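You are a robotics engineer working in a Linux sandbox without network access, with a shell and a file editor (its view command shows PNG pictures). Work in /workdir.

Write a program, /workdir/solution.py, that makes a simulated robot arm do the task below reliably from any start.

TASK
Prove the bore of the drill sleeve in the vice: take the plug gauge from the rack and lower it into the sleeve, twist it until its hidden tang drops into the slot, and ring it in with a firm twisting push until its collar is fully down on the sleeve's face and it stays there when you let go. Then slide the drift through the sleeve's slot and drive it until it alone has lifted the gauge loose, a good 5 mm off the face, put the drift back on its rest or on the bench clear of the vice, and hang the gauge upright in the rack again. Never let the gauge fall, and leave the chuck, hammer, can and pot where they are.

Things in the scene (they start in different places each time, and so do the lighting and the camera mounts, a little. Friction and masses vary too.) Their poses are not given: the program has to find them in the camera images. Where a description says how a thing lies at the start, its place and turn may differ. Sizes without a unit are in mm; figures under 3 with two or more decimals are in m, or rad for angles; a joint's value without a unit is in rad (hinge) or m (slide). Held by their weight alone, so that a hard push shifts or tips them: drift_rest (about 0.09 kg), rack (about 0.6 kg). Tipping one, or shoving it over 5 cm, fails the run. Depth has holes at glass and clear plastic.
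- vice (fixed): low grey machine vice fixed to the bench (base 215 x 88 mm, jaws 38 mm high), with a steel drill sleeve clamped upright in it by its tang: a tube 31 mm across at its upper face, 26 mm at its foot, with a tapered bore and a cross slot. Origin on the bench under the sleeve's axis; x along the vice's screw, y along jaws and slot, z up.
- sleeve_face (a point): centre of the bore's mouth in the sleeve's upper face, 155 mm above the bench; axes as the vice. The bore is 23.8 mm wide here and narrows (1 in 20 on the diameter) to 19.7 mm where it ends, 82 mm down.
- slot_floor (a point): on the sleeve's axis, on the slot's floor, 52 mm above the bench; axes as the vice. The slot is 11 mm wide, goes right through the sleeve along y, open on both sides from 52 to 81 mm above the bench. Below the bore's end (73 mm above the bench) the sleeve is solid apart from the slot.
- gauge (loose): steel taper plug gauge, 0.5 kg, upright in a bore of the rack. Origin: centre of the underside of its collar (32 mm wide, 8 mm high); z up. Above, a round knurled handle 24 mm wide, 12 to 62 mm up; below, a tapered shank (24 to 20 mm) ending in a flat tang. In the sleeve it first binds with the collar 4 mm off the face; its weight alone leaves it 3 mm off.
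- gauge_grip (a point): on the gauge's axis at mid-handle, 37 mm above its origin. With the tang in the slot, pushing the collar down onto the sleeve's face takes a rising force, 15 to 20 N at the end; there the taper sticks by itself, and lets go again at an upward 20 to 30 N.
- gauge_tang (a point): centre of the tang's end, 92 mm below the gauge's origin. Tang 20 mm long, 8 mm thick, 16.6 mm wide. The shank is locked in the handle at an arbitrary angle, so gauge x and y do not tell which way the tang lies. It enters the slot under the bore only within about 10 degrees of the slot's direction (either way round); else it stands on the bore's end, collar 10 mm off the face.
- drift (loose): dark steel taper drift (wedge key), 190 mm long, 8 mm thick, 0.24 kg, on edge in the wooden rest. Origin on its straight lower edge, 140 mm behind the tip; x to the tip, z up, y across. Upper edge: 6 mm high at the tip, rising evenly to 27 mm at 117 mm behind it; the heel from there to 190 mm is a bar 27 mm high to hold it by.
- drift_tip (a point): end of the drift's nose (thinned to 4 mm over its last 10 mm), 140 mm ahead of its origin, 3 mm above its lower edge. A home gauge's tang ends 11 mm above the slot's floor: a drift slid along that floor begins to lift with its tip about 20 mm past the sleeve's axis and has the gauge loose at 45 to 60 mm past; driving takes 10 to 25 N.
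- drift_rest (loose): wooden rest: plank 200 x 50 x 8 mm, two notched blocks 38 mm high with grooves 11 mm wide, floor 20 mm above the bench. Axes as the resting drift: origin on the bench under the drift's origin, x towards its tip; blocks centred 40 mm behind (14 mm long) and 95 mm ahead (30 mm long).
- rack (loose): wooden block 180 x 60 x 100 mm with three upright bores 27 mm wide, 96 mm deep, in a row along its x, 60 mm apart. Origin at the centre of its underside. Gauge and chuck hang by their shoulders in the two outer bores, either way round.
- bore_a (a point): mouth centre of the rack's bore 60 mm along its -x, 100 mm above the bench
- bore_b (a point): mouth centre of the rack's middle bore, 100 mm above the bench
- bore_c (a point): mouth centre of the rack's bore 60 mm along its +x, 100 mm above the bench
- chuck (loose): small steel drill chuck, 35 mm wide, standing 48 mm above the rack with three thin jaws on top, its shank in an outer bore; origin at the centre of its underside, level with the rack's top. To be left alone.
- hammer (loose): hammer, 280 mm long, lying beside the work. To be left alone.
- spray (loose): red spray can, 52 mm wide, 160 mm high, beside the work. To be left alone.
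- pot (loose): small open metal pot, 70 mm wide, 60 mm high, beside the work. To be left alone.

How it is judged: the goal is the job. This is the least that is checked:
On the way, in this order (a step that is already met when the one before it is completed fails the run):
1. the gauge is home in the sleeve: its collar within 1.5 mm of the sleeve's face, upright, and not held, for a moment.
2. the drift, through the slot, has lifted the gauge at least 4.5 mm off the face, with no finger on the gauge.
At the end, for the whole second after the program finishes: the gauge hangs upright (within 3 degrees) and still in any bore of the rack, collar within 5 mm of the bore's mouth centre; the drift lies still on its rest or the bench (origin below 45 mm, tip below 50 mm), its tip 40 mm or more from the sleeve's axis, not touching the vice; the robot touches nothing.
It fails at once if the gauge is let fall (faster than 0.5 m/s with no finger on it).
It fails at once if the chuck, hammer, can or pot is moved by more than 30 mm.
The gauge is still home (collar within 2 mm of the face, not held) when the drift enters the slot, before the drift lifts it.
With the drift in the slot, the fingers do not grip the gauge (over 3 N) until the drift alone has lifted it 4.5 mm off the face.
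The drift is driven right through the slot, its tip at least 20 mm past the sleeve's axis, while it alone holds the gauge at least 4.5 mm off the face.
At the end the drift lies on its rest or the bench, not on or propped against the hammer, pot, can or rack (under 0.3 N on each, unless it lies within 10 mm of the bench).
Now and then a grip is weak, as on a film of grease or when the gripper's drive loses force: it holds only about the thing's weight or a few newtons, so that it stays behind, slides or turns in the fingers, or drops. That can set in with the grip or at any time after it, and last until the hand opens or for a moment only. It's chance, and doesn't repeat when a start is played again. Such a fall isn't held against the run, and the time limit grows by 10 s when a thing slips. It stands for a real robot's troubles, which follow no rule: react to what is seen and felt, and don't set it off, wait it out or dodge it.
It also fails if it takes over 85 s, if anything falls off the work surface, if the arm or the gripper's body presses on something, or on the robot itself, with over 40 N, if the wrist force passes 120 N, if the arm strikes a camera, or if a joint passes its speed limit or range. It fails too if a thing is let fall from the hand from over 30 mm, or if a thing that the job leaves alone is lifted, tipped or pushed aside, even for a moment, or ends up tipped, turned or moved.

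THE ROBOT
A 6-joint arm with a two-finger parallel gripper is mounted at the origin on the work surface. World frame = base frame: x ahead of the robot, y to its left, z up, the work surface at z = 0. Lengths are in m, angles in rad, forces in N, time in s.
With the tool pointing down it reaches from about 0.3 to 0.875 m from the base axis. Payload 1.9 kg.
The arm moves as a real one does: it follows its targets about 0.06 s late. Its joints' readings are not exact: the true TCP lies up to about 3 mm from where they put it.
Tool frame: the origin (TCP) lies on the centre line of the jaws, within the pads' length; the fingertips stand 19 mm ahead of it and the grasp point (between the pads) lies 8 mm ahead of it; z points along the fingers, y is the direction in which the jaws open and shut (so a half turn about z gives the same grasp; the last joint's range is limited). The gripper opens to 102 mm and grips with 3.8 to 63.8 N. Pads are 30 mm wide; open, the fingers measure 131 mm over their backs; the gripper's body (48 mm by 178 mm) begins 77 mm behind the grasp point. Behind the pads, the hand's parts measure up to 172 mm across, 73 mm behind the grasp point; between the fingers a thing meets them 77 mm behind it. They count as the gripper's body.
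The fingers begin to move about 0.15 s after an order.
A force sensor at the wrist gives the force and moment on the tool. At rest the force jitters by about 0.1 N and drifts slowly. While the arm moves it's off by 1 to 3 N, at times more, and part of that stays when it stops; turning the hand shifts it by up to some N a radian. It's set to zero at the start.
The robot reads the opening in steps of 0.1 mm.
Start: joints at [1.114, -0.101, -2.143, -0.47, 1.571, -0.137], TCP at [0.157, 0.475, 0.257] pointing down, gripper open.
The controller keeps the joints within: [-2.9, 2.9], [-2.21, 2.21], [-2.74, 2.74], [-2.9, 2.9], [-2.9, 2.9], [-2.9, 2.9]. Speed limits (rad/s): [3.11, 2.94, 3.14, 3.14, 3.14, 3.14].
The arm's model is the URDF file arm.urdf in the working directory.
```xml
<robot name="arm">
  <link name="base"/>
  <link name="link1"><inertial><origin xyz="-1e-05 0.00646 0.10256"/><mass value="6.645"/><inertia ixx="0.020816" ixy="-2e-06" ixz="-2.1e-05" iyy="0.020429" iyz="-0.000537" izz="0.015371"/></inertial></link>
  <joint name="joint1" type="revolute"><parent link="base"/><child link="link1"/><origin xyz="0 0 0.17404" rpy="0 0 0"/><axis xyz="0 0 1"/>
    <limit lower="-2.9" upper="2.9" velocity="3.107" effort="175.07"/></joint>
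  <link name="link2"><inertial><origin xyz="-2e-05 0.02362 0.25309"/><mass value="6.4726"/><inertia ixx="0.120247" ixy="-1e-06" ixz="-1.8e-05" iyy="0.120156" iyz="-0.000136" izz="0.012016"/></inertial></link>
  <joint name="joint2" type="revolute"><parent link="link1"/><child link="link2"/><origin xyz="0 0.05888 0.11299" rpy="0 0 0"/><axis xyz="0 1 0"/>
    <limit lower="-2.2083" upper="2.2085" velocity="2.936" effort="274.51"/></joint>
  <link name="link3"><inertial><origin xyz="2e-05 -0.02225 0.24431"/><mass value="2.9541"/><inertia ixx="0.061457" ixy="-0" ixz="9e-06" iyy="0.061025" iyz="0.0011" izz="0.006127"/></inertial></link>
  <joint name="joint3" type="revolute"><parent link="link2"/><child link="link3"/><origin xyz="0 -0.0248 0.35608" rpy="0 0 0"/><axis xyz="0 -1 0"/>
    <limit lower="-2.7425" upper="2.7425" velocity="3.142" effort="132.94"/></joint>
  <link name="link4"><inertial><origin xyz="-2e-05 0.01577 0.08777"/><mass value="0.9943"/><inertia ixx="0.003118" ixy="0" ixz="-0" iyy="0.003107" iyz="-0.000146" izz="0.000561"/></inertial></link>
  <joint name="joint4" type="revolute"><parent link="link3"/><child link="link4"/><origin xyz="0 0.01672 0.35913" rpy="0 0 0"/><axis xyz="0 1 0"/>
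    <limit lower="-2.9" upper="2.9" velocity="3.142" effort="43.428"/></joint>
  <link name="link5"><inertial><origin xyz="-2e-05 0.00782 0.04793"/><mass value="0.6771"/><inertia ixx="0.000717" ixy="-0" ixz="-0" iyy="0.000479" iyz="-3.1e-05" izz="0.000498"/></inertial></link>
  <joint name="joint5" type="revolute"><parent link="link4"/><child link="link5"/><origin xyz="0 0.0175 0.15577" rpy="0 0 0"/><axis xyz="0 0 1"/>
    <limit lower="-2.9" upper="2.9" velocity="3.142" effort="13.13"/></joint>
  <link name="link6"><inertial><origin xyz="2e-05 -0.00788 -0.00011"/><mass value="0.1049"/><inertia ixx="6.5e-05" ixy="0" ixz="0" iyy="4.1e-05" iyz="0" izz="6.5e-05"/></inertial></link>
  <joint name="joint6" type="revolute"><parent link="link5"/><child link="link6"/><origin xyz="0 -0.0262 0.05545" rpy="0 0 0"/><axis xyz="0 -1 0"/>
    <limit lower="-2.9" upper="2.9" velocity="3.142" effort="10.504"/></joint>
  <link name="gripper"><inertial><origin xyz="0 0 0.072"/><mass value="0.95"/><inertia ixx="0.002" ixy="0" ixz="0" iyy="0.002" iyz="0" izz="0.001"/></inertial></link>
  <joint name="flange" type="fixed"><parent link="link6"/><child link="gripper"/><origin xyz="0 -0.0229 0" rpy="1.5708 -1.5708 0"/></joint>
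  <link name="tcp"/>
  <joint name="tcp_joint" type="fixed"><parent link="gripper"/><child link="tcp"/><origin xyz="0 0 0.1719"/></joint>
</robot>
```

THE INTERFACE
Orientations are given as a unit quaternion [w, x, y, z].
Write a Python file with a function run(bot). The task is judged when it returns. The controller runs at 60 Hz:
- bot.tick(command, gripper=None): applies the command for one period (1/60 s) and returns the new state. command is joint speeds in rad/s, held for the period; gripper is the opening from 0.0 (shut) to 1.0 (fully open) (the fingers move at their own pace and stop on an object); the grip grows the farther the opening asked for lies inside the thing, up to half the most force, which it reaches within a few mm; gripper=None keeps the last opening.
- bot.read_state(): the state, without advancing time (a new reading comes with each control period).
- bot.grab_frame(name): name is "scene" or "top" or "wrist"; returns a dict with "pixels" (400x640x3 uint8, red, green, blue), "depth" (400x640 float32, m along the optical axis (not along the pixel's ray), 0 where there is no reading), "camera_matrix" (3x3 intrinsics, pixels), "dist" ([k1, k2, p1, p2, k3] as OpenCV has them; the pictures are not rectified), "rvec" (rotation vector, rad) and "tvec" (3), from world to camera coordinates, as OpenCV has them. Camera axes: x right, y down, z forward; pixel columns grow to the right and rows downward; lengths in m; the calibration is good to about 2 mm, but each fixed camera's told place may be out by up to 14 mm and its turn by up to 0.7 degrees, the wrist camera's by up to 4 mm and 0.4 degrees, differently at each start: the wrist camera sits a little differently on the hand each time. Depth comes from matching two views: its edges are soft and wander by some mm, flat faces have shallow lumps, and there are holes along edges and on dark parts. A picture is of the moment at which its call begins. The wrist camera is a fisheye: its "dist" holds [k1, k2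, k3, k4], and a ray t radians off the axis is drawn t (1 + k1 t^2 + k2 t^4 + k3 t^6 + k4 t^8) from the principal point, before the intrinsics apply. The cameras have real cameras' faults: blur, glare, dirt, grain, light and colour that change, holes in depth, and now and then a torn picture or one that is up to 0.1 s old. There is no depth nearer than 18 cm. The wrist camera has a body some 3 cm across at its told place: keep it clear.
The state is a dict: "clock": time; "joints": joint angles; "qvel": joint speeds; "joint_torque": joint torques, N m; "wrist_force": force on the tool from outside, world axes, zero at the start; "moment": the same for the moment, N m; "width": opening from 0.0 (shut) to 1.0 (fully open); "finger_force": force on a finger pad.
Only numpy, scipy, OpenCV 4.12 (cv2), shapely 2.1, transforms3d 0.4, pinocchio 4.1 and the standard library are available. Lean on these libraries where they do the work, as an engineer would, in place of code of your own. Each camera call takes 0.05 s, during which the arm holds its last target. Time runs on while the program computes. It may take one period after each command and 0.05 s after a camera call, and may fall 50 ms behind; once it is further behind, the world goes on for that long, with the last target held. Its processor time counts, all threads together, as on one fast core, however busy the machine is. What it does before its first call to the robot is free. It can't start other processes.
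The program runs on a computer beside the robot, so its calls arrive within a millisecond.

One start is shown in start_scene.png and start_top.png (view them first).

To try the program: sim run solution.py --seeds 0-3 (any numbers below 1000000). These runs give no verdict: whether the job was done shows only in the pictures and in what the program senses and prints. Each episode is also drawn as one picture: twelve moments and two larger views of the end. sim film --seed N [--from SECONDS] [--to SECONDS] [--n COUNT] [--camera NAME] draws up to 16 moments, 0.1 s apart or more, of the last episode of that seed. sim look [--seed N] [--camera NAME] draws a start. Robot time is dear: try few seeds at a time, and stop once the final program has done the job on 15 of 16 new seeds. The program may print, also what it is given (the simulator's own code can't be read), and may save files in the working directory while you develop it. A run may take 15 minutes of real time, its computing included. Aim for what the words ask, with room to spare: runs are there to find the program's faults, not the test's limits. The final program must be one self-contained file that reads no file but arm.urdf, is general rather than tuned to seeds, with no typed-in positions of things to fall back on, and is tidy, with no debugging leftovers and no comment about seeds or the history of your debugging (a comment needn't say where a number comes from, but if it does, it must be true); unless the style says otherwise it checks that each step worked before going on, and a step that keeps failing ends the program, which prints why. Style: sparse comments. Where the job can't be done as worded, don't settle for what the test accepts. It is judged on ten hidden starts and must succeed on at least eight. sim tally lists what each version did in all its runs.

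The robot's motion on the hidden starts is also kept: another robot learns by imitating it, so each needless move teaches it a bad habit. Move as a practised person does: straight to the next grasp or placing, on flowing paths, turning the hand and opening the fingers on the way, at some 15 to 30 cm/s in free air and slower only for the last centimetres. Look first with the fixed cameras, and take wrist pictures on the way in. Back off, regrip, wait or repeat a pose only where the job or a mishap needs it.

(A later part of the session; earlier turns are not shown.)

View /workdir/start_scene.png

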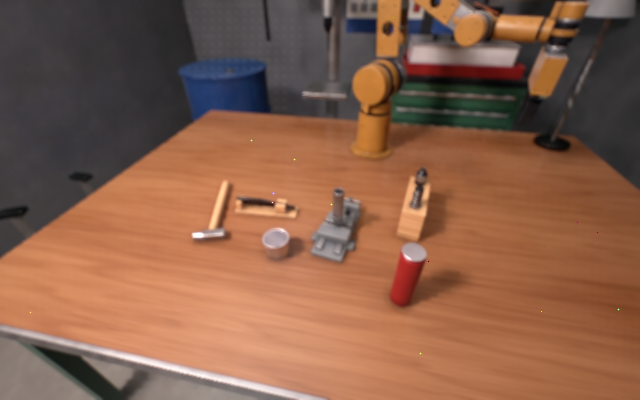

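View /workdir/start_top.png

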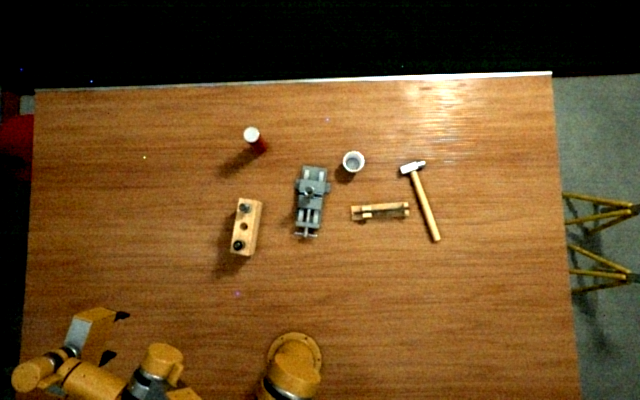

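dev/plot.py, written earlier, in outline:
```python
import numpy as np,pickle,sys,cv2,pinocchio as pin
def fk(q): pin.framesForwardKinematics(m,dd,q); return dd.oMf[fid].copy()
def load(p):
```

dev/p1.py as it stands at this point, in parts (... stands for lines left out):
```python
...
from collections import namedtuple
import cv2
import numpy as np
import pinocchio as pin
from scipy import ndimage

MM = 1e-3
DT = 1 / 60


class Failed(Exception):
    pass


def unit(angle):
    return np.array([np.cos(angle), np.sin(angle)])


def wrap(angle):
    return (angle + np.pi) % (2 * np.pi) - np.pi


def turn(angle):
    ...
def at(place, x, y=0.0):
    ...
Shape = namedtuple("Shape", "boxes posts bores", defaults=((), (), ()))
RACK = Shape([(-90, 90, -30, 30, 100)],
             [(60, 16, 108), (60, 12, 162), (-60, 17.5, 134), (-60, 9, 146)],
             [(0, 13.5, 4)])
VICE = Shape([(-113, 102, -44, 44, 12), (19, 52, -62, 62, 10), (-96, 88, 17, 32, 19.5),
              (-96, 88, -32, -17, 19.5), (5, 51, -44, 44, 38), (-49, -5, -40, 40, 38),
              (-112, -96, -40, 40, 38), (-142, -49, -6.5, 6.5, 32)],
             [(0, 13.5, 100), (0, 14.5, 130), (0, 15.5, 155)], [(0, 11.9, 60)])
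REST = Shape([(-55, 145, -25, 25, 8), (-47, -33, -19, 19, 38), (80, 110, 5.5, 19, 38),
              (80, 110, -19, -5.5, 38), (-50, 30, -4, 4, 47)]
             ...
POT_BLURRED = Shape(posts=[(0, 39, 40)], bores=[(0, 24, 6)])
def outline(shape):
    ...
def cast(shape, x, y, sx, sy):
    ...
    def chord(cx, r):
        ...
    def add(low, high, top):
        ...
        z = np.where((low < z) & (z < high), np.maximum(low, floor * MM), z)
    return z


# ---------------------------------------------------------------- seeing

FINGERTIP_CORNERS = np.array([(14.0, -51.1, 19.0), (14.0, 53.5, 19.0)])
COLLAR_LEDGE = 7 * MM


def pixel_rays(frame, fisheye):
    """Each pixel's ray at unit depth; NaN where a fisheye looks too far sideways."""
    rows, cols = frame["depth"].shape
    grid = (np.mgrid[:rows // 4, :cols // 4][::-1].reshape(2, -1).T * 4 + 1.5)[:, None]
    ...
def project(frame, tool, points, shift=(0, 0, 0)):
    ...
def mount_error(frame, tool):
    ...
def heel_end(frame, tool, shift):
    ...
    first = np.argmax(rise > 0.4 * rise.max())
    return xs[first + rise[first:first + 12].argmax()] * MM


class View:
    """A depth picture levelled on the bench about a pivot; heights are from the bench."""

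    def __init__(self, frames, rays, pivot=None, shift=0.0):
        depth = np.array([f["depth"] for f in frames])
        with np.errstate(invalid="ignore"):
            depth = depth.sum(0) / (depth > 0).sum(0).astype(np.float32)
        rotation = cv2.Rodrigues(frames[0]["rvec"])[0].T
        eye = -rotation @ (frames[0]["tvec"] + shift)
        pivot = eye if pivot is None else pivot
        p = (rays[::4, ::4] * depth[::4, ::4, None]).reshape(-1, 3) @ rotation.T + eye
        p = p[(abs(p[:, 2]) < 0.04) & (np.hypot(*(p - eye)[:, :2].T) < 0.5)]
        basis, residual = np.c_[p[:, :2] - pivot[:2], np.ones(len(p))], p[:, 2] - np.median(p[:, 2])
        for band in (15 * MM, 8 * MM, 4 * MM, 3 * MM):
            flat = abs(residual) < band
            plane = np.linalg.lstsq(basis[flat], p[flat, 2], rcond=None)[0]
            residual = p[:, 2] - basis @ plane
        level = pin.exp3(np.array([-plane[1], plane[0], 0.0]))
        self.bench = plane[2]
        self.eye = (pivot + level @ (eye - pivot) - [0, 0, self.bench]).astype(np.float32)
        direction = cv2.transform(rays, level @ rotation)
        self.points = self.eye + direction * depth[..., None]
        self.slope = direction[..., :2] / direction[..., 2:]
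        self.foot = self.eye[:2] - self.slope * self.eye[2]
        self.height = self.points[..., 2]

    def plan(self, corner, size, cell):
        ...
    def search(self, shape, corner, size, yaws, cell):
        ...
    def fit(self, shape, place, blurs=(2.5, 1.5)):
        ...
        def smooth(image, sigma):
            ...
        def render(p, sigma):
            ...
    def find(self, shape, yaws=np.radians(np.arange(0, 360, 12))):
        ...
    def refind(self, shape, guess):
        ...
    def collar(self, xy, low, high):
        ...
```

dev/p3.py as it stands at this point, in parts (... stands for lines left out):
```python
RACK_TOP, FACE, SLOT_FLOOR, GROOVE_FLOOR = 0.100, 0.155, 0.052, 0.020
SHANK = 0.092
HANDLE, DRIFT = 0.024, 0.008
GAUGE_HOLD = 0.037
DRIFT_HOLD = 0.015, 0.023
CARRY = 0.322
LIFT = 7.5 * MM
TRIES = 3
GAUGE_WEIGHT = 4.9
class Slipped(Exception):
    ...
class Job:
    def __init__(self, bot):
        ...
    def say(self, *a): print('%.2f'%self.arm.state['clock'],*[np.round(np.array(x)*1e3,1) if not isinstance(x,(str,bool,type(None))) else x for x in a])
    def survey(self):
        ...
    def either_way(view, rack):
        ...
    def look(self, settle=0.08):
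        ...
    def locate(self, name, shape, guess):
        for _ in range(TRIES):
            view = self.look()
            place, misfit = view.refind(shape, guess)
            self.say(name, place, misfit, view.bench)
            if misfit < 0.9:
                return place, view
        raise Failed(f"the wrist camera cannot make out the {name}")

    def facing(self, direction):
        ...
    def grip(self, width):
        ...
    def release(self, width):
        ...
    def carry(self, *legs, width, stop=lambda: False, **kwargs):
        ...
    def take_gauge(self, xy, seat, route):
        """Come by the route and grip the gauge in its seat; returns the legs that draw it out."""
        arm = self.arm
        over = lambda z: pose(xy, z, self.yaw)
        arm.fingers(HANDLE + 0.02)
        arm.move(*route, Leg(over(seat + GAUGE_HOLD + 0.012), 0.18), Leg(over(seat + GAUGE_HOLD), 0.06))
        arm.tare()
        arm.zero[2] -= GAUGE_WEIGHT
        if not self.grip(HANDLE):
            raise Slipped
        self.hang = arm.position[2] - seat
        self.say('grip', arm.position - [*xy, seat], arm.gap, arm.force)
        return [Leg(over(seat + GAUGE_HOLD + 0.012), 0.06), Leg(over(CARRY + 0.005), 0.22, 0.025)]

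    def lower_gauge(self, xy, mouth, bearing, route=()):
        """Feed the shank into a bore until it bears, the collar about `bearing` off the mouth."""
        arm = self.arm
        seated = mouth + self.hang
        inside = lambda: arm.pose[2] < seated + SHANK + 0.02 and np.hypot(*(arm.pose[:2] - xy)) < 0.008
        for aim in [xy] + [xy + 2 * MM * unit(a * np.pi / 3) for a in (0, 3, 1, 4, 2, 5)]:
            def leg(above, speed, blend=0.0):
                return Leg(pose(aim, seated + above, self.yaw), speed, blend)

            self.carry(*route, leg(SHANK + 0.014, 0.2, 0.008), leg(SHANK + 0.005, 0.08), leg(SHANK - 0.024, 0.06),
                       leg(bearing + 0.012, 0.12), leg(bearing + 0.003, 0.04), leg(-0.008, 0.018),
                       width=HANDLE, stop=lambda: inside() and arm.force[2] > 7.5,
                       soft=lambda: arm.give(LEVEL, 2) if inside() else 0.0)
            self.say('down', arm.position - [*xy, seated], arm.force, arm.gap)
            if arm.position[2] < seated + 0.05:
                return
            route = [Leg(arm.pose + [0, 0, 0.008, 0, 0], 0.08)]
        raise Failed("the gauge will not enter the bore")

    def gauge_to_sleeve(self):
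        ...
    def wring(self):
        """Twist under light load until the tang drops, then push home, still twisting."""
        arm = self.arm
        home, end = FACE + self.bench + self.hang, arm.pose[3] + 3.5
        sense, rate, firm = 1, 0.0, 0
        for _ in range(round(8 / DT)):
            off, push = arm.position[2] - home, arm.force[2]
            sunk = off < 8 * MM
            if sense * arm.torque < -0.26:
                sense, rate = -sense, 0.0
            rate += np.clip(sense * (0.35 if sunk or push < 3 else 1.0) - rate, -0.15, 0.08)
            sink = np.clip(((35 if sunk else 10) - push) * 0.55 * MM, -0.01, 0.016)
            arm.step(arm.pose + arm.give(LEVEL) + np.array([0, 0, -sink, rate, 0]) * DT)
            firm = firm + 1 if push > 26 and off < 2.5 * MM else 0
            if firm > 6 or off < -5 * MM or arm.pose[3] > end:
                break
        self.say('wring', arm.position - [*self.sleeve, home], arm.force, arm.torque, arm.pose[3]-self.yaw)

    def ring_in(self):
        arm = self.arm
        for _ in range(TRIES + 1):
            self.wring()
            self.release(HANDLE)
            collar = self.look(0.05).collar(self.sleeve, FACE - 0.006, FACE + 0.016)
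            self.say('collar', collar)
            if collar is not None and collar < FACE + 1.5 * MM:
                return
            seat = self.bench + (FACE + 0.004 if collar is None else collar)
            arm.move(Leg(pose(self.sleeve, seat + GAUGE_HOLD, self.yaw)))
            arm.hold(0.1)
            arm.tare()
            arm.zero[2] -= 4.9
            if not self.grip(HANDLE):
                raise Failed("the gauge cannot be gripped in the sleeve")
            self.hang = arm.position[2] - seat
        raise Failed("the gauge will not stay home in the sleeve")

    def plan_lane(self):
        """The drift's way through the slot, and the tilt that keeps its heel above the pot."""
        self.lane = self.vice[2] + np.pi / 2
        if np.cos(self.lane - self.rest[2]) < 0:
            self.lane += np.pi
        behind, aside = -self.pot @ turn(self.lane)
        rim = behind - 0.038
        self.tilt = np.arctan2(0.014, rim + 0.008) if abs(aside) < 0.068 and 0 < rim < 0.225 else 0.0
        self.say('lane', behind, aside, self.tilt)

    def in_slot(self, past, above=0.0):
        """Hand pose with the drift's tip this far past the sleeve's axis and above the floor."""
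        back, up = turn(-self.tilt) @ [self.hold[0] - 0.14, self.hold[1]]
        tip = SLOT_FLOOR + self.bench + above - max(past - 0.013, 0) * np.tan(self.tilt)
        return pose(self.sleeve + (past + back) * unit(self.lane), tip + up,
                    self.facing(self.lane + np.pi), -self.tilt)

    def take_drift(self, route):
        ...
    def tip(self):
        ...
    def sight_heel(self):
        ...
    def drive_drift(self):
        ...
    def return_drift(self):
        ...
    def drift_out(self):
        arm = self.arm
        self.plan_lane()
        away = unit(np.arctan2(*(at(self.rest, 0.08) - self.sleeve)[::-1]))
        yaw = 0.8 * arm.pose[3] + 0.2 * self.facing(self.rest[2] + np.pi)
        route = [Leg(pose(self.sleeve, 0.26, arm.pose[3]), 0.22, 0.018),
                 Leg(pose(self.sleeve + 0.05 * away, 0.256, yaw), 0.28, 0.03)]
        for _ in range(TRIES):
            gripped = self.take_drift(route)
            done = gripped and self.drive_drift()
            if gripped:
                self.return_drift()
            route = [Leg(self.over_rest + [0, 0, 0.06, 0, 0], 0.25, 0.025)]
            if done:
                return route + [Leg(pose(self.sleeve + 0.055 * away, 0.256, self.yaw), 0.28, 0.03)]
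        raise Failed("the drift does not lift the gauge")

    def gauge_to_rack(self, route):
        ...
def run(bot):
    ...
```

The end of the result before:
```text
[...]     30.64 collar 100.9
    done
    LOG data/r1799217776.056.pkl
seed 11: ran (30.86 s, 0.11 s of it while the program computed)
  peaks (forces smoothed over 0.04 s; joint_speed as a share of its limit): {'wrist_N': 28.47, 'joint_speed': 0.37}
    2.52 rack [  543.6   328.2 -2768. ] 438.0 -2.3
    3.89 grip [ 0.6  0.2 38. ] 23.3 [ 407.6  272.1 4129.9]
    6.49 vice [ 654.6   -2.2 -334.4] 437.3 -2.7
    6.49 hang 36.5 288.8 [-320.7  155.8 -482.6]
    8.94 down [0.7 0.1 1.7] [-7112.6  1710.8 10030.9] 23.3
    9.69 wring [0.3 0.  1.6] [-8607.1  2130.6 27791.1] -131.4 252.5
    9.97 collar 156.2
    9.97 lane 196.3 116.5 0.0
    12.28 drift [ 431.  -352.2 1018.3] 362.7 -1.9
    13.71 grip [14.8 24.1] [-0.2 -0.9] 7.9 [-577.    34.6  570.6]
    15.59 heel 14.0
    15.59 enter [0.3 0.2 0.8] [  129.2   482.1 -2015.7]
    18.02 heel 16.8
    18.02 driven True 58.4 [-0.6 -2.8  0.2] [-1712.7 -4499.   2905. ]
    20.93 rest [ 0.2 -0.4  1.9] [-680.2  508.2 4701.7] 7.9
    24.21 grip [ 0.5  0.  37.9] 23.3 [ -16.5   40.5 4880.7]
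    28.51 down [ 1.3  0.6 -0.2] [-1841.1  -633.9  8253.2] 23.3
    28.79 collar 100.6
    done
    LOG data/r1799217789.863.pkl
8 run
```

```bash
cd /workdir; sim tally | tail -4; cat > dev/a5.py <<'E'
from plot import *
from p1 import *
np.set_printoptions(precision=1,suppress=True,linewidth=170)
for p in sys.argv[1:]:
    S,F=pickle.load(open(p,'rb')); W=[(s,f) for n,s,f in F if n=='wrist']; sh=mount_error(W[0][1],fk(W[0][0]['joints'])); rays=pixel_rays(W[0][1],True)
    V=lambda k,sc=1:View([dict(W[k][1],depth=W[k][1]['depth']*np.float32(sc))],rays,fk(W[k][0]['joints']).translation,sh)
    v=V(1); h=v.height[(v.height>.095)&(v.height<.105)]; sc=.1/np.median(h)
    s=fk(W[3][0]['joints']).translation
    print('%.4f'%sc,np.array([V(k).bench for k in(1,2,3,4)])*1e3,np.array([V(k,sc).bench for k in(1,2,3,4)])*1e3,np.array([V(3,x).collar(s[:2],.149,.171) for x in(1,sc)])*1e3,np.array([V(-1,x).collar(fk(W[-1][0]['joints']).translation[:2],.095,.11) for x in(1,sc)])*1e3,end=' ')
    fr=[f for n,_,f in F[3:] if n=='scene'][-4:]; rays=pixel_rays(fr[0],False); o=[]
    for f in fr:
        v=View([f],rays,np.array([*s[:2],0])); P=v.points[(v.height>.195)&(v.height<.24)]; P=P[np.hypot(*(P[:,:2]-s[:2]).T)<.032]
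        o.append(np.sort(P[:,2])[::-1][3:12].mean()*1e3)
    print('lift %.1f'%((o[2]+o[3]-o[0]-o[1])/2))
E
python3 dev/a5.py $(grep LOG out.txt | awk '{print $2}'); python3 dev/plot.py data/r1799217821.809.pkl 16.5 27.5 a.png
```

View /workdir/a.png

```text
version 5, dev/x.py: 2 runs, on seeds 0-1; peak wrist force 29 N, highest fall 0 mm, largest shift of a thing to be left alone 0 mm
version 6, dev/x.py: 4 runs, on seeds 0-3; peak wrist force 32 N, highest fall 0 mm, largest shift of a thing to be left alone 2 mm
version 7, dev/x.py: 8 runs, on seeds 4-11; peak wrist force 34 N, highest fall 0 mm, largest shift of a thing to be left alone 1 mm
The program as it stands hasn't run.
0.9988 [-0.9 -1.  -0.5 -0.8] [-0.4 -0.4 -0.1 -0.5] [155.8 155.6] [100.6 100.5] lift 5.9
0.9975 [-1.1 -1.7 -1.2 -0.8] [-0.1 -0.6 -0.4 -0. ] [156.4 156. ] [101.  100.7] lift 7.1
1.0032 [1.5 1.6 1.4 1. ] [0.3 0.1 0.3 0. ] [155.3 155.8] [100.3 100.6] lift 8.6
0.9992 [0.2 0.1 0.3 0.6] [0.5 0.5 0.6 0.8] [155.9 155.8] [100.7 100.6] lift 6.8
0.9982 [-0.3 -0.1  0.3  0.2] [0.4 0.7 0.9 0.8] [155.9 155.6] [100.8 100.7] lift 6.3
1.0037 [2.1 2.4 2.1 2. ] [0.7 0.6 0.9 0.9] [155.3 155.8] [100.3 100.6] lift 5.3
0.9986 [-0.6 -1.  -0.6 -0.4] [-0.  -0.4 -0.1  0.1] [155.8 155.6] [100.9 100.8] lift 5.5
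0.9971 [-2.5 -3.  -2.5 -2.1] [-1.4 -1.6 -1.5 -1.2] [156.3 155.8] [100.6 100.3] lift 5.5
```

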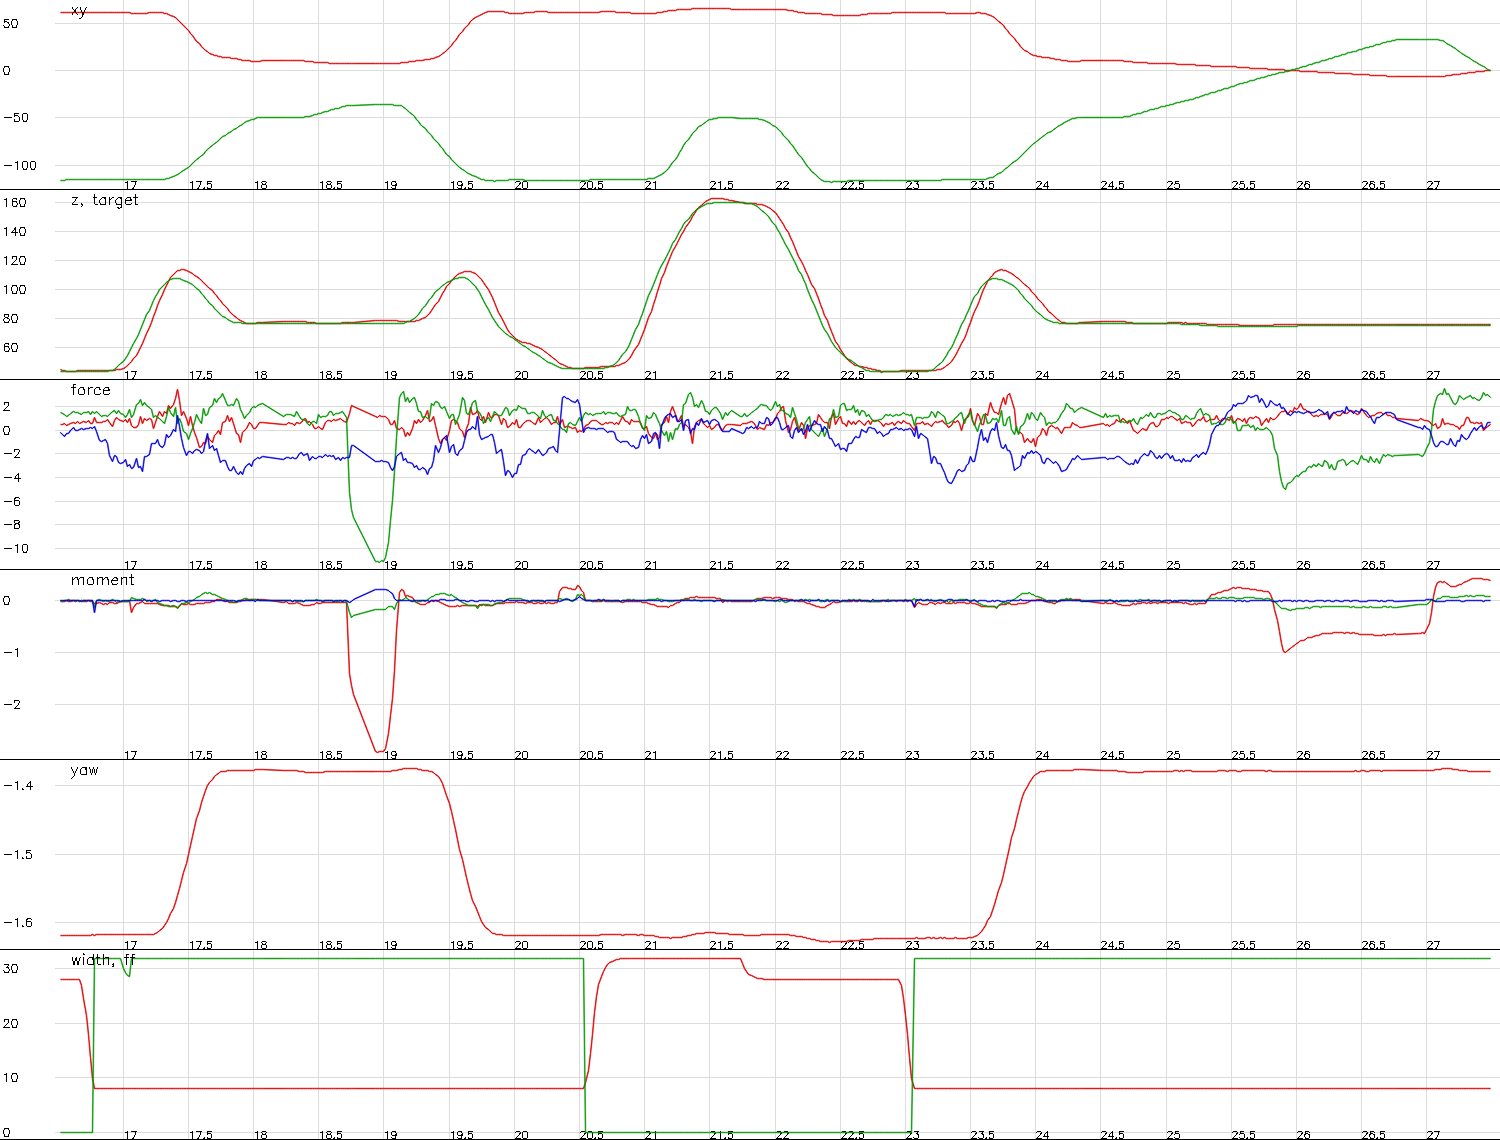

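```bash
cd /workdir; python3 - <<'E'
s=open('dev/p1.py').read()
s=s.replace("COLLAR_LEDGE = 7 * MM","COLLAR_LEDGE = 7.7 * MM")
s=s.replace("pivot=None, shift=0.0):","pivot=None, shift=0.0, scale=1.0):")
s=s.replace("""np.array([f["depth"] for f in frames])""","""np.array([f["depth"] for f in frames]) * np.float32(scale)""")
s=s.replace('''class Failed(Exception):
    pass
''','''class Failed(Exception):
    """A step that cannot be done."""


class Slipped(Exception):
    """The thing is no longer in the fingers."""
''')
s+='''
    def top(self, xy, radius, low, high):
        """Height of a flat top around xy within the given range; or None."""
        p = self.points[(self.height > low) & (self.height < high)]
        z = p[np.hypot(*(p[:, :2] - xy).T) < radius, 2]
        return np.median(z) if len(z) > 12 else None
'''
open('dev/p1.py','w').write(s)
E
cat > dev/p3.py <<'E'


# ---------------------------------------------------------------- the job

RACK_TOP, FACE, SLOT_FLOOR, GROOVE_FLOOR = 0.100, 0.155, 0.052, 0.020
HANDLE, HANDLE_TOP, SHANK, GAUGE_WEIGHT = 0.024, 0.062, 0.092, 4.9
DRIFT, DRIFT_TIP, DRIFT_HEEL, DRIFT_SLOPE = 0.008, 0.140, 0.050, 0.18
GAUGE_HOLD = 0.037            # TCP above the collar's underside
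DRIFT_HOLD = 0.015, 0.023     # TCP ahead of and above the drift's origin
CARRY = 0.322
LIFT = 0.008
TRIES = 4


class Job:
    def __init__(self, bot):
        self.bot = bot
        self.arm = Arm(bot)
        self.scale = 1.0

    def say(self, *a): print('%.2f'%self.arm.state['clock'],*[np.round(np.array(x)*1e3,1) if not isinstance(x,(str,bool,type(None))) else x for x in a])  #D

    def survey(self):
        frames = [self.bot.grab_frame("top") for _ in range(2)]
        wrist = self.bot.grab_frame("wrist")
        self.wrist_rays = pixel_rays(wrist, True)
        self.mount = mount_error(wrist, self.arm.tool())
        top = View(frames, pixel_rays(frames[0], False))
        self.rack = self.either_way(top, top.fit(RACK, top.find(RACK))[0])[0]
        self.vice = top.fit(VICE, top.find(VICE))[0]
        self.rest = top.fit(REST, top.find(REST))[0]
        self.pot_from_vice = top.find(POT_BLURRED, [0])[:2] - self.vice[:2]
        self.radial = np.arctan2(self.vice[1], self.vice[0])
        self.yaw = self.radial - 1.3    # leaves the last joint room for over half a turn

    @staticmethod
    def either_way(view, rack):
        """Tell the gauge's end of the rack from the chuck's."""
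        return min((view.fit(RACK, rack + [0, 0, flip], (1.2,)) for flip in (0, np.pi)),
                   key=lambda fit: fit[1])

    def look(self, settle=0.08):
        self.arm.hold(settle)
        return View([self.bot.grab_frame("wrist")], self.wrist_rays, self.arm.position,
                    self.mount, self.scale)

    def locate(self, name, shape, guess):
        for _ in range(TRIES):
            view = self.look()
            place, misfit = view.refind(shape, guess)
            if shape is RACK and misfit > 0.6:
                place, misfit = self.either_way(view, place)
            self.say(name, place, misfit, view.bench)  #D
            if misfit < 1.0:
                return place, view
        raise Failed(f"the wrist camera cannot make out the {name}")

    def facing(self, direction):
        return self.radial + wrap(direction - self.radial)

    def grip(self, width):
        arm = self.arm
        for _ in range(TRIES):
            arm.fingers(0)
            if arm.hold(0.7, lambda: arm.state["finger_force"] > 25):
                arm.hold(0.04)
                break
            print("weak grip: closing again")
            self.release(width)
        if abs(arm.gap - width) > 2.5 * MM:
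            raise Slipped

    def release(self, width, ease=0.0):
        arm = self.arm
        arm.fingers(width + 0.02)
        arm.move(Leg(arm.pose + [0, 0, ease, 0, 0], 0.02))
        arm.hold(0.7, lambda: arm.gap > width + 0.012)

    def carry(self, width, *legs, stop=lambda: False, soft=lambda: 0.0):
        empty = lambda: self.arm.gap < 0.7 * width
        arrived = self.arm.move(*legs, stop=lambda: empty() or stop(), soft=soft)
        if empty():
            self.say('LOST', self.arm.position)  #D
            raise Slipped
        return arrived

    # ---- the gauge

    def sight_rack(self):
        arm = self.arm
        arm.fingers(HANDLE + 0.02)
        for _ in range(2):
            expected = at(self.rack, 0.06)
            arm.move(Leg(pose(expected - 0.035 * unit(self.yaw), 0.235, self.yaw)))
            self.rack, view = self.locate("rack", RACK, self.rack)
            self.bore = at(self.rack, 0.06)
            if np.linalg.norm(self.bore - expected) < 0.06:
                break
        # The rack's known height calibrates the depth's scale.
        self.scale = RACK_TOP / (view.top(self.rack[:2], 0.08, 0.095, 0.105) or RACK_TOP)
        self.rack_bench = view.bench - (self.scale - 1) * view.eye[2]
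        self.say('scale', self.scale, self.rack_bench)  #D

    def take_gauge(self, xy, seat, route):
        """Come by the route and grip the gauge in its seat; returns the legs that draw it out."""
        arm = self.arm
        over = lambda z: pose(xy, z, self.yaw)
        arm.fingers(HANDLE + 0.02)
        arm.move(*route, Leg(over(seat + GAUGE_HOLD + 0.012), 0.18), Leg(over(seat + GAUGE_HOLD), 0.06))
        arm.tare()
        arm.zero[2] -= GAUGE_WEIGHT
        self.grip(HANDLE)
        self.hang = arm.position[2] - seat
        self.say('grip', arm.position - [*xy, seat], arm.gap, arm.force)  #D
        return [Leg(over(seat + GAUGE_HOLD + 0.012), 0.06), Leg(over(CARRY + 0.005), 0.22, 0.025)]

    def lower_gauge(self, xy, mouth, bearing, route=()):
        """Feed the shank into a bore until it bears, the collar about `bearing` off the mouth."""
        arm = self.arm
        seated = mouth + self.hang
        inside = lambda: arm.pose[2] < seated + SHANK + 0.025 and np.hypot(*(arm.pose[:2] - xy)) < 0.008
        for aim in [xy] + [xy + 2 * MM * unit(a * np.pi / 3) for a in (0, 3, 1, 4, 2, 5)]:
            def leg(above, speed, blend=0.0):
                return Leg(pose(aim, seated + above, self.yaw), speed, blend)

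            self.carry(HANDLE, *route, leg(SHANK + 0.014, 0.2, 0.008), leg(SHANK + 0.005, 0.08),
                       leg(SHANK - 0.024, 0.06), leg(bearing + 0.012, 0.12), leg(bearing + 0.003, 0.04),
                       leg(-0.01, 0.016), stop=lambda: inside() and arm.force[2] > 6,
                       soft=lambda: arm.give(LEVEL, 2) if inside() else 0.0)
            self.say('down', arm.position - [*xy, seated], arm.force, arm.gap)  #D
            if arm.position[2] < seated + 0.05:
                return
            route = [Leg(arm.pose + [0, 0, 0.008, 0, 0], 0.08)]
        raise Failed("the gauge will not enter the bore")

    def refind_gauge(self):
        """After a slip: the bore the gauge stands in, its collar's height, and the way to it."""
        arm = self.arm
        print("the gauge slipped from the fingers")
        self.release(HANDLE)
        xy, mouth = min(((self.bore, RACK_TOP), (self.vice[:2], FACE)),
                        key=lambda seat: np.linalg.norm(seat[0] - arm.pose[:2]))
        arm.move(Leg(pose(arm.pose, max(arm.pose[2], mouth + 0.115), self.yaw)))
        view = self.look(0.3)
        top = view.top(xy, 0.007, mouth + HANDLE_TOP - 0.004, mouth + HANDLE_TOP + 0.02)
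        self.say('refind', top)  #D
        if top is None:
            self.arm.hold(1.5); self.bot.grab_frame('wrist'); self.bot.grab_frame('top')  #D
            raise Failed("the gauge fell and stands in neither bore")
        return xy, top - HANDLE_TOP + view.bench, [Leg(pose(xy, top + 0.04, self.yaw), 0.2, 0.015)]

    def gauge_to_sleeve(self):
        arm = self.arm
        xy, seat = self.bore, RACK_TOP + self.rack_bench
        route = [Leg(pose(xy, 0.2, self.yaw), 0.2, 0.018)]
        for _ in range(TRIES):
            try:
                out = self.take_gauge(xy, seat, route)
                if xy is not self.bore:
                    return
                self.carry(HANDLE, *out, Leg(pose(self.vice[:2] - 0.04 * unit(self.yaw), CARRY, self.yaw)))
                self.vice, view = self.locate("vice", VICE, self.vice)
                self.sleeve, self.bench = self.vice[:2], view.bench
                height = arm.position[2] - view.bench
                collar = view.collar(arm.position[:2], height - 0.085, height - 0.03)
                if collar is not None:
                    self.hang = height - collar
                self.say('hang', self.hang, collar, arm.force)  #D
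                arm.tare()
                self.lower_gauge(self.sleeve, FACE + self.bench, 0.010)
                return
            except Slipped:
                xy, seat, route = self.refind_gauge()
        raise Failed("the gauge keeps slipping from the fingers")

    def wring(self):
        """Twist under light load until the tang drops, then push home, still twisting."""
        arm = self.arm
        home, end = FACE + self.bench + self.hang, arm.pose[3] + 3.5
        sense, rate, firm = 1, 0.0, 0
        for _ in range(round(7 / DT)):
            off, push = arm.position[2] - home, arm.force[2]
            sunk = off < 8 * MM
            if sense * arm.torque < -0.26:    # the tang has met the slot's wall
                sense, rate = -sense, 0.0
            rate += np.clip(sense * (0.35 if sunk or push < 3 else 1.0) - rate, -0.15, 0.08)
            sink = np.clip(((35 if sunk else 10) - push) * 0.55 * MM, -0.01, 0.016)
            arm.step(arm.pose + arm.give(LEVEL) + np.array([0, 0, -sink, rate, 0]) * DT)
            firm = firm + 1 if push > 26 and off < 2.5 * MM else 0
            if firm > 6 or off < -6 * MM or not self.yaw - 0.8 < arm.pose[3] < end:
                break
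        self.say('wring', arm.position - [*self.sleeve, home], arm.force, arm.torque, arm.pose[3]-self.yaw)  #D

    def ring_in(self):
        for _ in range(TRIES):
            self.wring()
            self.release(HANDLE, 2 * MM)
            collar = self.look(0.03).collar(self.sleeve, FACE - 0.004, FACE + 0.016)
            if collar is None:
                self.arm.move(Leg(pose(self.sleeve, FACE + 0.05, self.arm.pose[3])))
                collar = self.look().collar(self.sleeve, FACE - 0.004, FACE + 0.016)
            self.say('collar', collar)  #D
            if collar is None:
                raise Failed("the gauge is not to be seen in the sleeve")
            if collar < FACE + 1.1 * MM:
                return
            print("the gauge is not home: ringing it in again")
            self.take_gauge(self.sleeve, collar + self.bench, [])
        raise Failed("the gauge will not stay home in the sleeve")

    def gauge_to_rack(self, route):
        arm = self.arm
        xy, seat = self.sleeve, FACE + self.bench
        for _ in range(TRIES):
            try:
                out = self.take_gauge(xy, seat, route)
                across = Leg(pose(self.bore, CARRY, self.yaw), 0.28, 0.035)
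                self.lower_gauge(self.bore, RACK_TOP + self.rack_bench, 0.002, out + [across])
                self.release(HANDLE, MM)
                collar = self.look(0.03).collar(self.bore, RACK_TOP - 0.004, RACK_TOP + 0.004)
                self.say('collar', collar)  #D
                if collar is not None:
                    break
            except Slipped:
                pass
            xy, seat, route = self.refind_gauge()
            if xy is self.bore and seat < RACK_TOP + self.rack_bench + 0.003:
                return
        else:
            raise Failed("the gauge will not hang in the rack")
        arm.move(Leg(pose(self.bore, 0.21, self.yaw), 0.2))

    # ---- the drift

    def plan_lane(self):
        """The drift's way through the slot, and the tilt that keeps its heel above the pot."""
        self.lane = self.vice[2] + np.pi / 2
        if np.cos(self.lane - self.rest[2]) < 0:
            self.lane += np.pi
        behind, aside = -self.pot_from_vice @ turn(self.lane)
        rim = behind - 0.038
        in_the_way = abs(aside) < 0.068 and 0 < rim < 0.225
        self.tilt = np.arctan2(0.014, rim + 0.008) if in_the_way else 0.0
        self.say('lane', behind, aside, self.tilt)  #D

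    def in_slot(self, past, above=0.0):
        """Hand pose with the drift's tip this far past the sleeve's axis and above the floor."""
        back, up = turn(-self.tilt) @ [self.hold[0] - DRIFT_TIP, self.hold[1]]
        tip = SLOT_FLOOR + self.bench + above - max(past - 0.013, 0) * np.tan(self.tilt)
        return pose(self.sleeve + (past + back) * unit(self.lane), tip + up,
                    self.facing(self.lane + np.pi), -self.tilt)

    def tip(self):
        return (self.arm.position - self.in_slot(0)[:3])[:2] @ unit(self.lane)

    def sight_heel(self):
        tool = self.arm.tool()
        self.hold[0] = heel_end(self.bot.grab_frame("wrist"), tool, self.mount) - DRIFT_HEEL
        self.say('heel', self.hold[0])  #D

    def take_drift(self, route):
        arm = self.arm
        arm.move(*route, Leg(pose(at(self.rest, 0.08), 0.16, self.facing(self.rest[2] + np.pi))))
        arm.fingers(DRIFT + 0.02)
        self.rest, view = self.locate("drift in its rest", REST, self.rest)
        if view.top(self.rest[:2], 0.006, 0.04, 0.052) is None:
            raise Failed("the drift is not on edge in its rest")
        xy, floor = at(self.rest, DRIFT_HOLD[0]), GROOVE_FLOOR + view.bench
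        self.on_rest = pose(xy, floor + DRIFT_HOLD[1], self.facing(self.rest[2] + np.pi))
        arm.move(Leg(self.over_rest(0.055), 0.25, 0.022), Leg(self.over_rest(0.012), 0.18),
                 Leg(self.on_rest, 0.06))
        self.grip(DRIFT)
        self.hold = [DRIFT_HOLD[0], arm.position[2] - floor]
        self.say('grip', self.hold, (arm.position[:2]-xy)@turn(self.rest[2]), arm.gap, arm.force)  #D

    def over_rest(self, height):
        return self.on_rest + [0, 0, height, 0, 0]

    def drive_drift(self):
        """True once the wedge is in deep enough to hold the gauge up by about LIFT."""
        arm = self.arm
        self.carry(DRIFT, Leg(self.over_rest(0.068), 0.2, 0.03), Leg(self.in_slot(-0.06, 0.026), 0.25, 0.02),
                   Leg(self.in_slot(-0.036, 0.002), 0.12, 0.005), Leg(self.in_slot(-0.024, 0.0005), 0.06))
        self.sight_heel()
        self.say('enter', arm.position - self.in_slot(-0.024)[:3], arm.force)  #D
        arm.tare()
        across = [[*unit(self.lane + np.pi / 2), 0], [0, 0, 1]]
        # The 6 mm tip meets the tang 11 mm above the floor, at its near edge 8.3 mm before the axis.
        depth = (LIFT + 0.005 - 0.0213 * np.tan(self.tilt)) / DRIFT_SLOPE - 0.0083
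        blocked = lambda: -arm.force[:2] @ unit(self.lane) > (6 if self.tip() < 0 else 45)
        legs = []
        for _ in range(TRIES):
            if self.tip() < 0:
                legs += [Leg(self.in_slot(-0.006, 0.0005), 0.035), Leg(self.in_slot(0.013, -0.001), 0.045)]
            self.carry(DRIFT, *legs, Leg(self.in_slot(depth, -0.001), 0.04),
                       stop=blocked, soft=lambda: arm.give(across, 2.5))
            self.sight_heel()
            tip, legs = self.tip(), []
            self.say('driven', tip, depth, arm.position - self.in_slot(depth)[:3], arm.force)  #D
            if tip > depth - 0.006:
                return True
            if self.hold[0] > DRIFT_HOLD[0] + 0.016:    # the hand would meet the gauge
                break
            if tip < 0:    # too high it butts the tang, too low the sleeve's wall
                self.hold[1] += -0.003 if tip > -0.0112 else 0.004
                legs = [Leg(self.in_slot(min(tip, -0.014) - 0.005, 0.0005), 0.06)]
        return False

    def return_drift(self):
        arm = self.arm
        out = [Leg(self.in_slot(0.013, -0.0005), 0.08)] if self.tip() > 0.015 else []
        self.carry(DRIFT, *out, Leg(self.in_slot(-0.028, 0.001), 0.15, 0.008),
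                   Leg(self.in_slot(-0.06, 0.026), 0.25, 0.02), Leg(self.over_rest(0.068), 0.28, 0.03),
                   Leg(self.over_rest(0.026), 0.18), Leg(self.over_rest(0.004), 0.06),
                   Leg(self.over_rest(-0.004), 0.02),
                   stop=lambda: arm.pose[2] < self.over_rest(0.024)[2] and arm.force[2] > 4)
        self.say('rest', arm.position - self.on_rest[:3], arm.force, arm.gap)  #D
        self.release(DRIFT + 0.004, MM)

    def by_sleeve(self, yaw):
        """Legs between the hand's place over the gauge's handle and the free air towards the rest."""
        away = unit(np.arctan2(*(at(self.rest, 0.08) - self.sleeve)[::-1]))
        turned = 0.8 * yaw + 0.2 * self.facing(self.rest[2] + np.pi)
        return [Leg(pose(self.sleeve, 0.26, yaw), 0.25, 0.018),
                Leg(pose(self.sleeve + 0.055 * away, 0.256, turned), 0.28, 0.03)]

    def drift_out(self):
        """Returns the route from the rest to over the loosened gauge."""
        arm = self.arm
        self.plan_lane()
        route = self.by_sleeve(arm.pose[3])
        for _ in range(TRIES):
            lifted = disturbed = False
            try:
                self.take_drift(route)
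                lifted = self.drive_drift()
                disturbed = self.tip() > 0
                self.return_drift()
            except Slipped:
                print("the drift slipped from the fingers")
                self.release(DRIFT)
                self.arm.hold(1.5); self.bot.grab_frame('wrist'); self.bot.grab_frame('top')  #D
            route = [Leg(arm.pose + [0, 0, 0.06, 0, 0], 0.25, 0.025)]
            if lifted:
                return route + self.by_sleeve(self.yaw)[::-1]
            print("the drift has not lifted the gauge: trying again")
            if disturbed:
                self.take_gauge(self.sleeve, FACE + self.bench, route + self.by_sleeve(self.yaw)[::-1])
                self.ring_in()
                route = self.by_sleeve(arm.pose[3])
        raise Failed("the drift does not lift the gauge")


def run(bot):
    job = Job(bot)
    try:
        job.survey()
        job.sight_rack()
        job.gauge_to_sleeve()
        job.ring_in()
        job.gauge_to_rack(job.drift_out())
        print("done")
    except Failed as why:
        print("stopped:", why)
    except Slipped:
        print("stopped: the gauge cannot be gripped again in the sleeve")
E
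cat dev/p1.py dev/p2.py dev/p3.py dev/log.py > dev/x.py; sim run dev/x.py --seeds 12-23 > out.txt; grep -v -E "drawn|printed|peaks| rack|scale| grip |lane|enter|in its rest|vice" out.txt; sim tally | tail -2
```

```text
seed 12: ran (31.56 s, 0.11 s of it while the program computed)
    6.01 hang 37.8 285.0 [  -0.6 -193.4  496.1]
    8.04 down [ 1.   0.3 10.1] [-5335.5  1312.7  8460.8] 23.3
    11.28 wring [0.8 0.4 0.2] [-15199.2    412.2  28309. ] -182.3 2451.5
    11.57 collar 155.0
    17.18 heel 14.0
    19.56 heel 14.2
    19.56 driven 63.6 63.9 [ 0.5 -0.4  0. ] [-1136.5 -4304.1  3010.4]
    22.24 rest [ 1.  -0.6  1. ] [-925.5  150.5 4075.6] 7.9
    29.24 down [ 1.2  0.6 -0.2] [-1350.6 -1403.2  7881.2] 23.3
    29.51 collar 100.0
    done
    LOG data/r1799218184.037.pkl
seed 13: ran (7.86 s, 0.14 s of it while the program computed)
    LOG data/r1799218100.357.pkl
seed 14: ran (32.27 s, 0.12 s of it while the program computed)
    6.42 hang 37.9 285.3 [ 247.7 -494.   513. ]
    8.51 down [0.9 0.2 9.9] [-6051.    723.9  8337.6] 23.3
    10.96 wring [ 0.7  0.4 -0.1] [-16653.6   1922.6  28757.9] -221.0 1809.0
    11.26 collar 154.9
    17.14 heel 14.8
    19.56 heel 14.5
    19.56 driven 63.8 63.9 [0.8 0.1 0. ] [ 1223.4 -4836.4  3174.9]
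    22.56 rest [ 0.9 -0.8  1. ] [-356.5  530.9 4252.3] 7.9
    29.96 down [ 1.   0.6 -0.1] [-1752.7  -676.8  7267.6] 23.3
    30.23 collar 99.7
    done
    LOG data/r1799218188.171.pkl
seed 15: ran (31.92 s, 0.12 s of it while the program computed)
    6.34 hang 37.9 285.1 [409.2 -86.5 515.2]
    8.34 down [ 1.1  0.1 10. ] [-3143.4   214.5  6301.3] 23.4
    11.59 wring [0.6 0.4 0. ] [-11772.9   1604.4  26177.2] -132.0 2435.7
    11.89 collar 154.9
    17.54 heel 14.5
    19.94 heel 14.5
    19.94 driven 64.1 63.9 [ 0.6 -0.1  0.1] [-1628.4 -3768.   3510.6]
    22.73 rest [ 1.2 -0.7  1. ] [-1184.7   238.5  4654.9] 7.9
    29.61 down [ 1.3  0.2 -0.1] [-1652.4  -162.9  7681.4] 23.3
    29.88 collar 99.9
    done
    LOG data/r1799218186.653.pkl
seed 16: ran (31.16 s, 0.11 s of it while the program computed)
    6.83 hang 37.6 285.4 [ 305.7  -38.4 -120.8]
    8.82 down [ 0.8  0.1 10.2] [-4759.2   312.3  6741. ] 23.3
    11.81 wring [0.6 0.5 0.2] [-15181.5   2841.3  28864.4] -161.1 2288.2
    12.11 collar 155.0
    17.09 heel 14.2
    19.49 heel 14.0
    19.49 driven 64.1 63.9 [0.7 0.1 0.1] [ -728.  -4729.3  3284.3]
    22.07 rest [ 0.8 -0.6  1.1] [-1647.2  -166.6  4429.2] 7.9
    28.86 down [1.2 0.5 2.5] [-1591.4  -653.3  6267.1] 23.3
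    29.12 collar 99.9
    done
    LOG data/r1799218229.499.pkl
seed 17: ran (31.82 s, 0.12 s of it while the program computed)
    6.48 hang 37.5 285.3 [198.2  19.2 426.2]
    8.52 down [ 0.8  0.2 10.1] [-7126.    805.1  7708.8] 23.3
    11.73 wring [0.1 0.  0. ] [-9469.6   863.2 28157.1] -94.3 2184.0
    12.03 collar 154.9
    17.50 heel 13.7
    19.65 heel 13.5
    19.65 driven 54.8 54.5 [ 0.6  0.2 -0.2] [ -296.1 -4128.4 -2396. ]
    22.25 rest [ 0.2 -0.2  1.2] [-1088.8   286.8  4401.8] 7.9
    29.50 down [1.1 0.6 0. ] [-1969.6  -531.7  8207.8] 23.3
    29.77 collar 99.8
    done
    LOG data/r1799218297.683.pkl
seed 18: ran (29.77 s, 0.11 s of it while the program computed)
    6.69 hang 37.6 284.6 [260.4 -37.3 837.1]
    8.68 down [ 0.7  0.1 10.1] [-6470.   2271.9  7248.7] 23.3
    10.18 wring [ 0.3 -0.1  0.2] [-14097.5   4279.3  23937.9] -119.7 729.0
    10.47 collar 155.1
    15.24 heel 14.0
    17.62 heel 14.0
    17.62 driven 63.7 63.9 [ 0.5 -0.4  0.1] [-1347.1 -4097.8  3328.5]
    20.26 rest [ 0.7 -0.7  1.1] [-920.5  157.  4109.5] 7.9
    27.46 down [ 1.   0.5 -0.3] [-1708.9  -598.   7507.5] 23.3
    27.73 collar 100.0
    done
    LOG data/r1799218288.770.pkl
seed 19: ran (29.3 s, 0.12 s of it while the program computed)
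    5.98 hang 37.7 285.0 [-564.4 -310.9  246.9]
    8.02 down [0.8 0.3 9.8] [-4222.   1855.6  6014.8] 23.3
    9.25 wring [0.6 0.3 0.2] [-16650.5   2902.2  25765. ] -138.7 474.0
    9.55 collar 154.9
    14.80 heel 14.8
    17.22 heel 14.2
    17.22 driven 64.6 63.9 [0.9 0.4 0. ] [ -963.3 -4610.3  3744.1]
    20.22 rest [ 1.  -0.8  1.1] [-329.3   15.9 4444.1] 7.9
    26.98 down [ 1.   0.4 -0. ] [-1675.8  -831.   7001.4] 23.3
    27.25 collar 100.0
    done
    LOG data/r1799218291.979.pkl
seed 20: ran (33.05 s, 0.08 s of it while the program computed)
    6.52 hang 37.9 284.8 [-240.1  -22.2  258.7]
    8.55 down [0.9 0.  9.6] [-4784.7   101.7  6990.3] 23.3
    12.20 wring [ 0.3  0.5 -0.5] [-8959.5  2419.4 27893.8] -107.0 2595.7
    12.50 collar 154.8
    18.80 heel 13.0
    20.85 heel 12.7
    20.85 driven 51.5 51.2 [ 0.6  0.2 -0.3] [   55.3 -3793.3  -699.7]
    23.87 rest [ 0.9 -0.9  1. ] [-414.7   38.4 4827.3] 7.9
    30.73 down [1.1 0.1 0. ] [-1905.8   289.6  6202.9] 23.3
    31.00 collar 99.9
    done
    LOG data/r1799218339.133.pkl
seed 21: ran (32.16 s, 0.14 s of it while the program computed)
    7.14 hang 37.8 285.0 [ 419.3 -145.7 -540.5]
    9.12 down [ 0.5  0.1 10.1] [-6801.6  2319.6  7231.7] 23.3
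    11.46 wring [-0.7 -0.1  0.1] [-9653.5  1389.6 26267.9] -302.0 1336.5
    11.76 collar 155.0
    17.14 heel 14.8
    19.56 heel 14.8
    19.56 driven 64.0 63.9 [ 0.5 -0.1 -0. ] [-1421.1 -4403.1  3901.8]
    22.34 rest [ 0.9 -1.   1.1] [-1319.5   476.8  4824.1] 7.9
    29.84 down [ 1.1  0.4 -0. ] [-1586.2  -171.7  6911.9] 23.3
    30.11 collar 99.9
    done
    LOG data/r1799218399.436.pkl
seed 22: ran (34.7 s, 0.05 s of it while the program computed)
    6.83 hang 37.5 286.3 [-263.7 -532.1  472.3]
    8.85 down [0.5 0.1 9.5] [-6757.9  1352.9  6549.8] 23.4
    10.12 wring [-0.   0.5  0.2] [-13193.9   2673.7  26069.1] 169.1 -147.7
    10.42 collar 154.9
    14.60 heel 13.2
    15.18 heel 13.5
    15.18 driven -10.2 63.9 [  8.3 -73.6   1.8] [  938.5 -7413.3  1116.4]
    15.25 heel 13.5
    15.25 driven -9.9 63.9 [  8.4 -73.3   5.7] [   569.4 -10269.8   1118.8]
    15.32 heel 13.5
    15.32 driven -9.8 63.9 [  8.4 -73.2   8.9] [   209.8 -11455.6    747.1]
    15.38 heel 13.5
    15.38 driven -9.8 63.9 [  8.3 -73.2  11.8] [   -22.9 -12063.2    453.9]
    16.82 rest [ 0.7 -1.3  7.7] [ -131.  -1266.   4583.1] 7.8
    the drift has not lifted the gauge: trying again
    20.72 heel 14.0
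    23.10 heel 14.0
    23.10 driven 63.6 63.9 [ 0.7 -0.2  0.1] [  841.5 -4835.5  3394.6]
    25.48 rest [ 1.  -0.6  0.9] [-1342.8   -73.   4829.2] 7.9
    32.38 down [ 1.1  0.4 -0. ] [-1157.3  -848.2  6985.7] 23.3
    32.65 collar 99.9
    done
    LOG data/r1799218418.034.pkl
seed 23: ran (30.85 s, 0.12 s of it while the program computed)
    6.35 hang 37.5 286.1 [ 245.2 -121.6 -356.5]
    8.28 down [ 0.8  0.1 10.3] [-4947.1  1620.8  7142.9] 23.3
    11.82 wring [ 0.1 -0.4  0.1] [-9536.8 -1577.2 28942.3] 70.5 2389.0
    12.12 collar 154.9
    17.18 heel 14.8
    19.60 heel 14.8
    19.60 driven 64.2 63.9 [ 0.7  0.1 -0. ] [ -804.2 -4705.7  3732.6]
    21.98 rest [ 1.2 -0.6  1. ] [-1153.4  -412.6  4607.8] 7.9
    28.53 down [ 1.   0.2 -0. ] [-1860.1  -794.6  6243.9] 23.3
    28.80 collar 100.0
    done
    LOG data/r1799218405.471.pkl
12 run
version 8, dev/x.py: 12 runs, on seeds 12-23; peak wrist force 36 N, highest fall 0 mm, largest shift of a thing to be left alone 1 mm
The program as it stands hasn't run.
```

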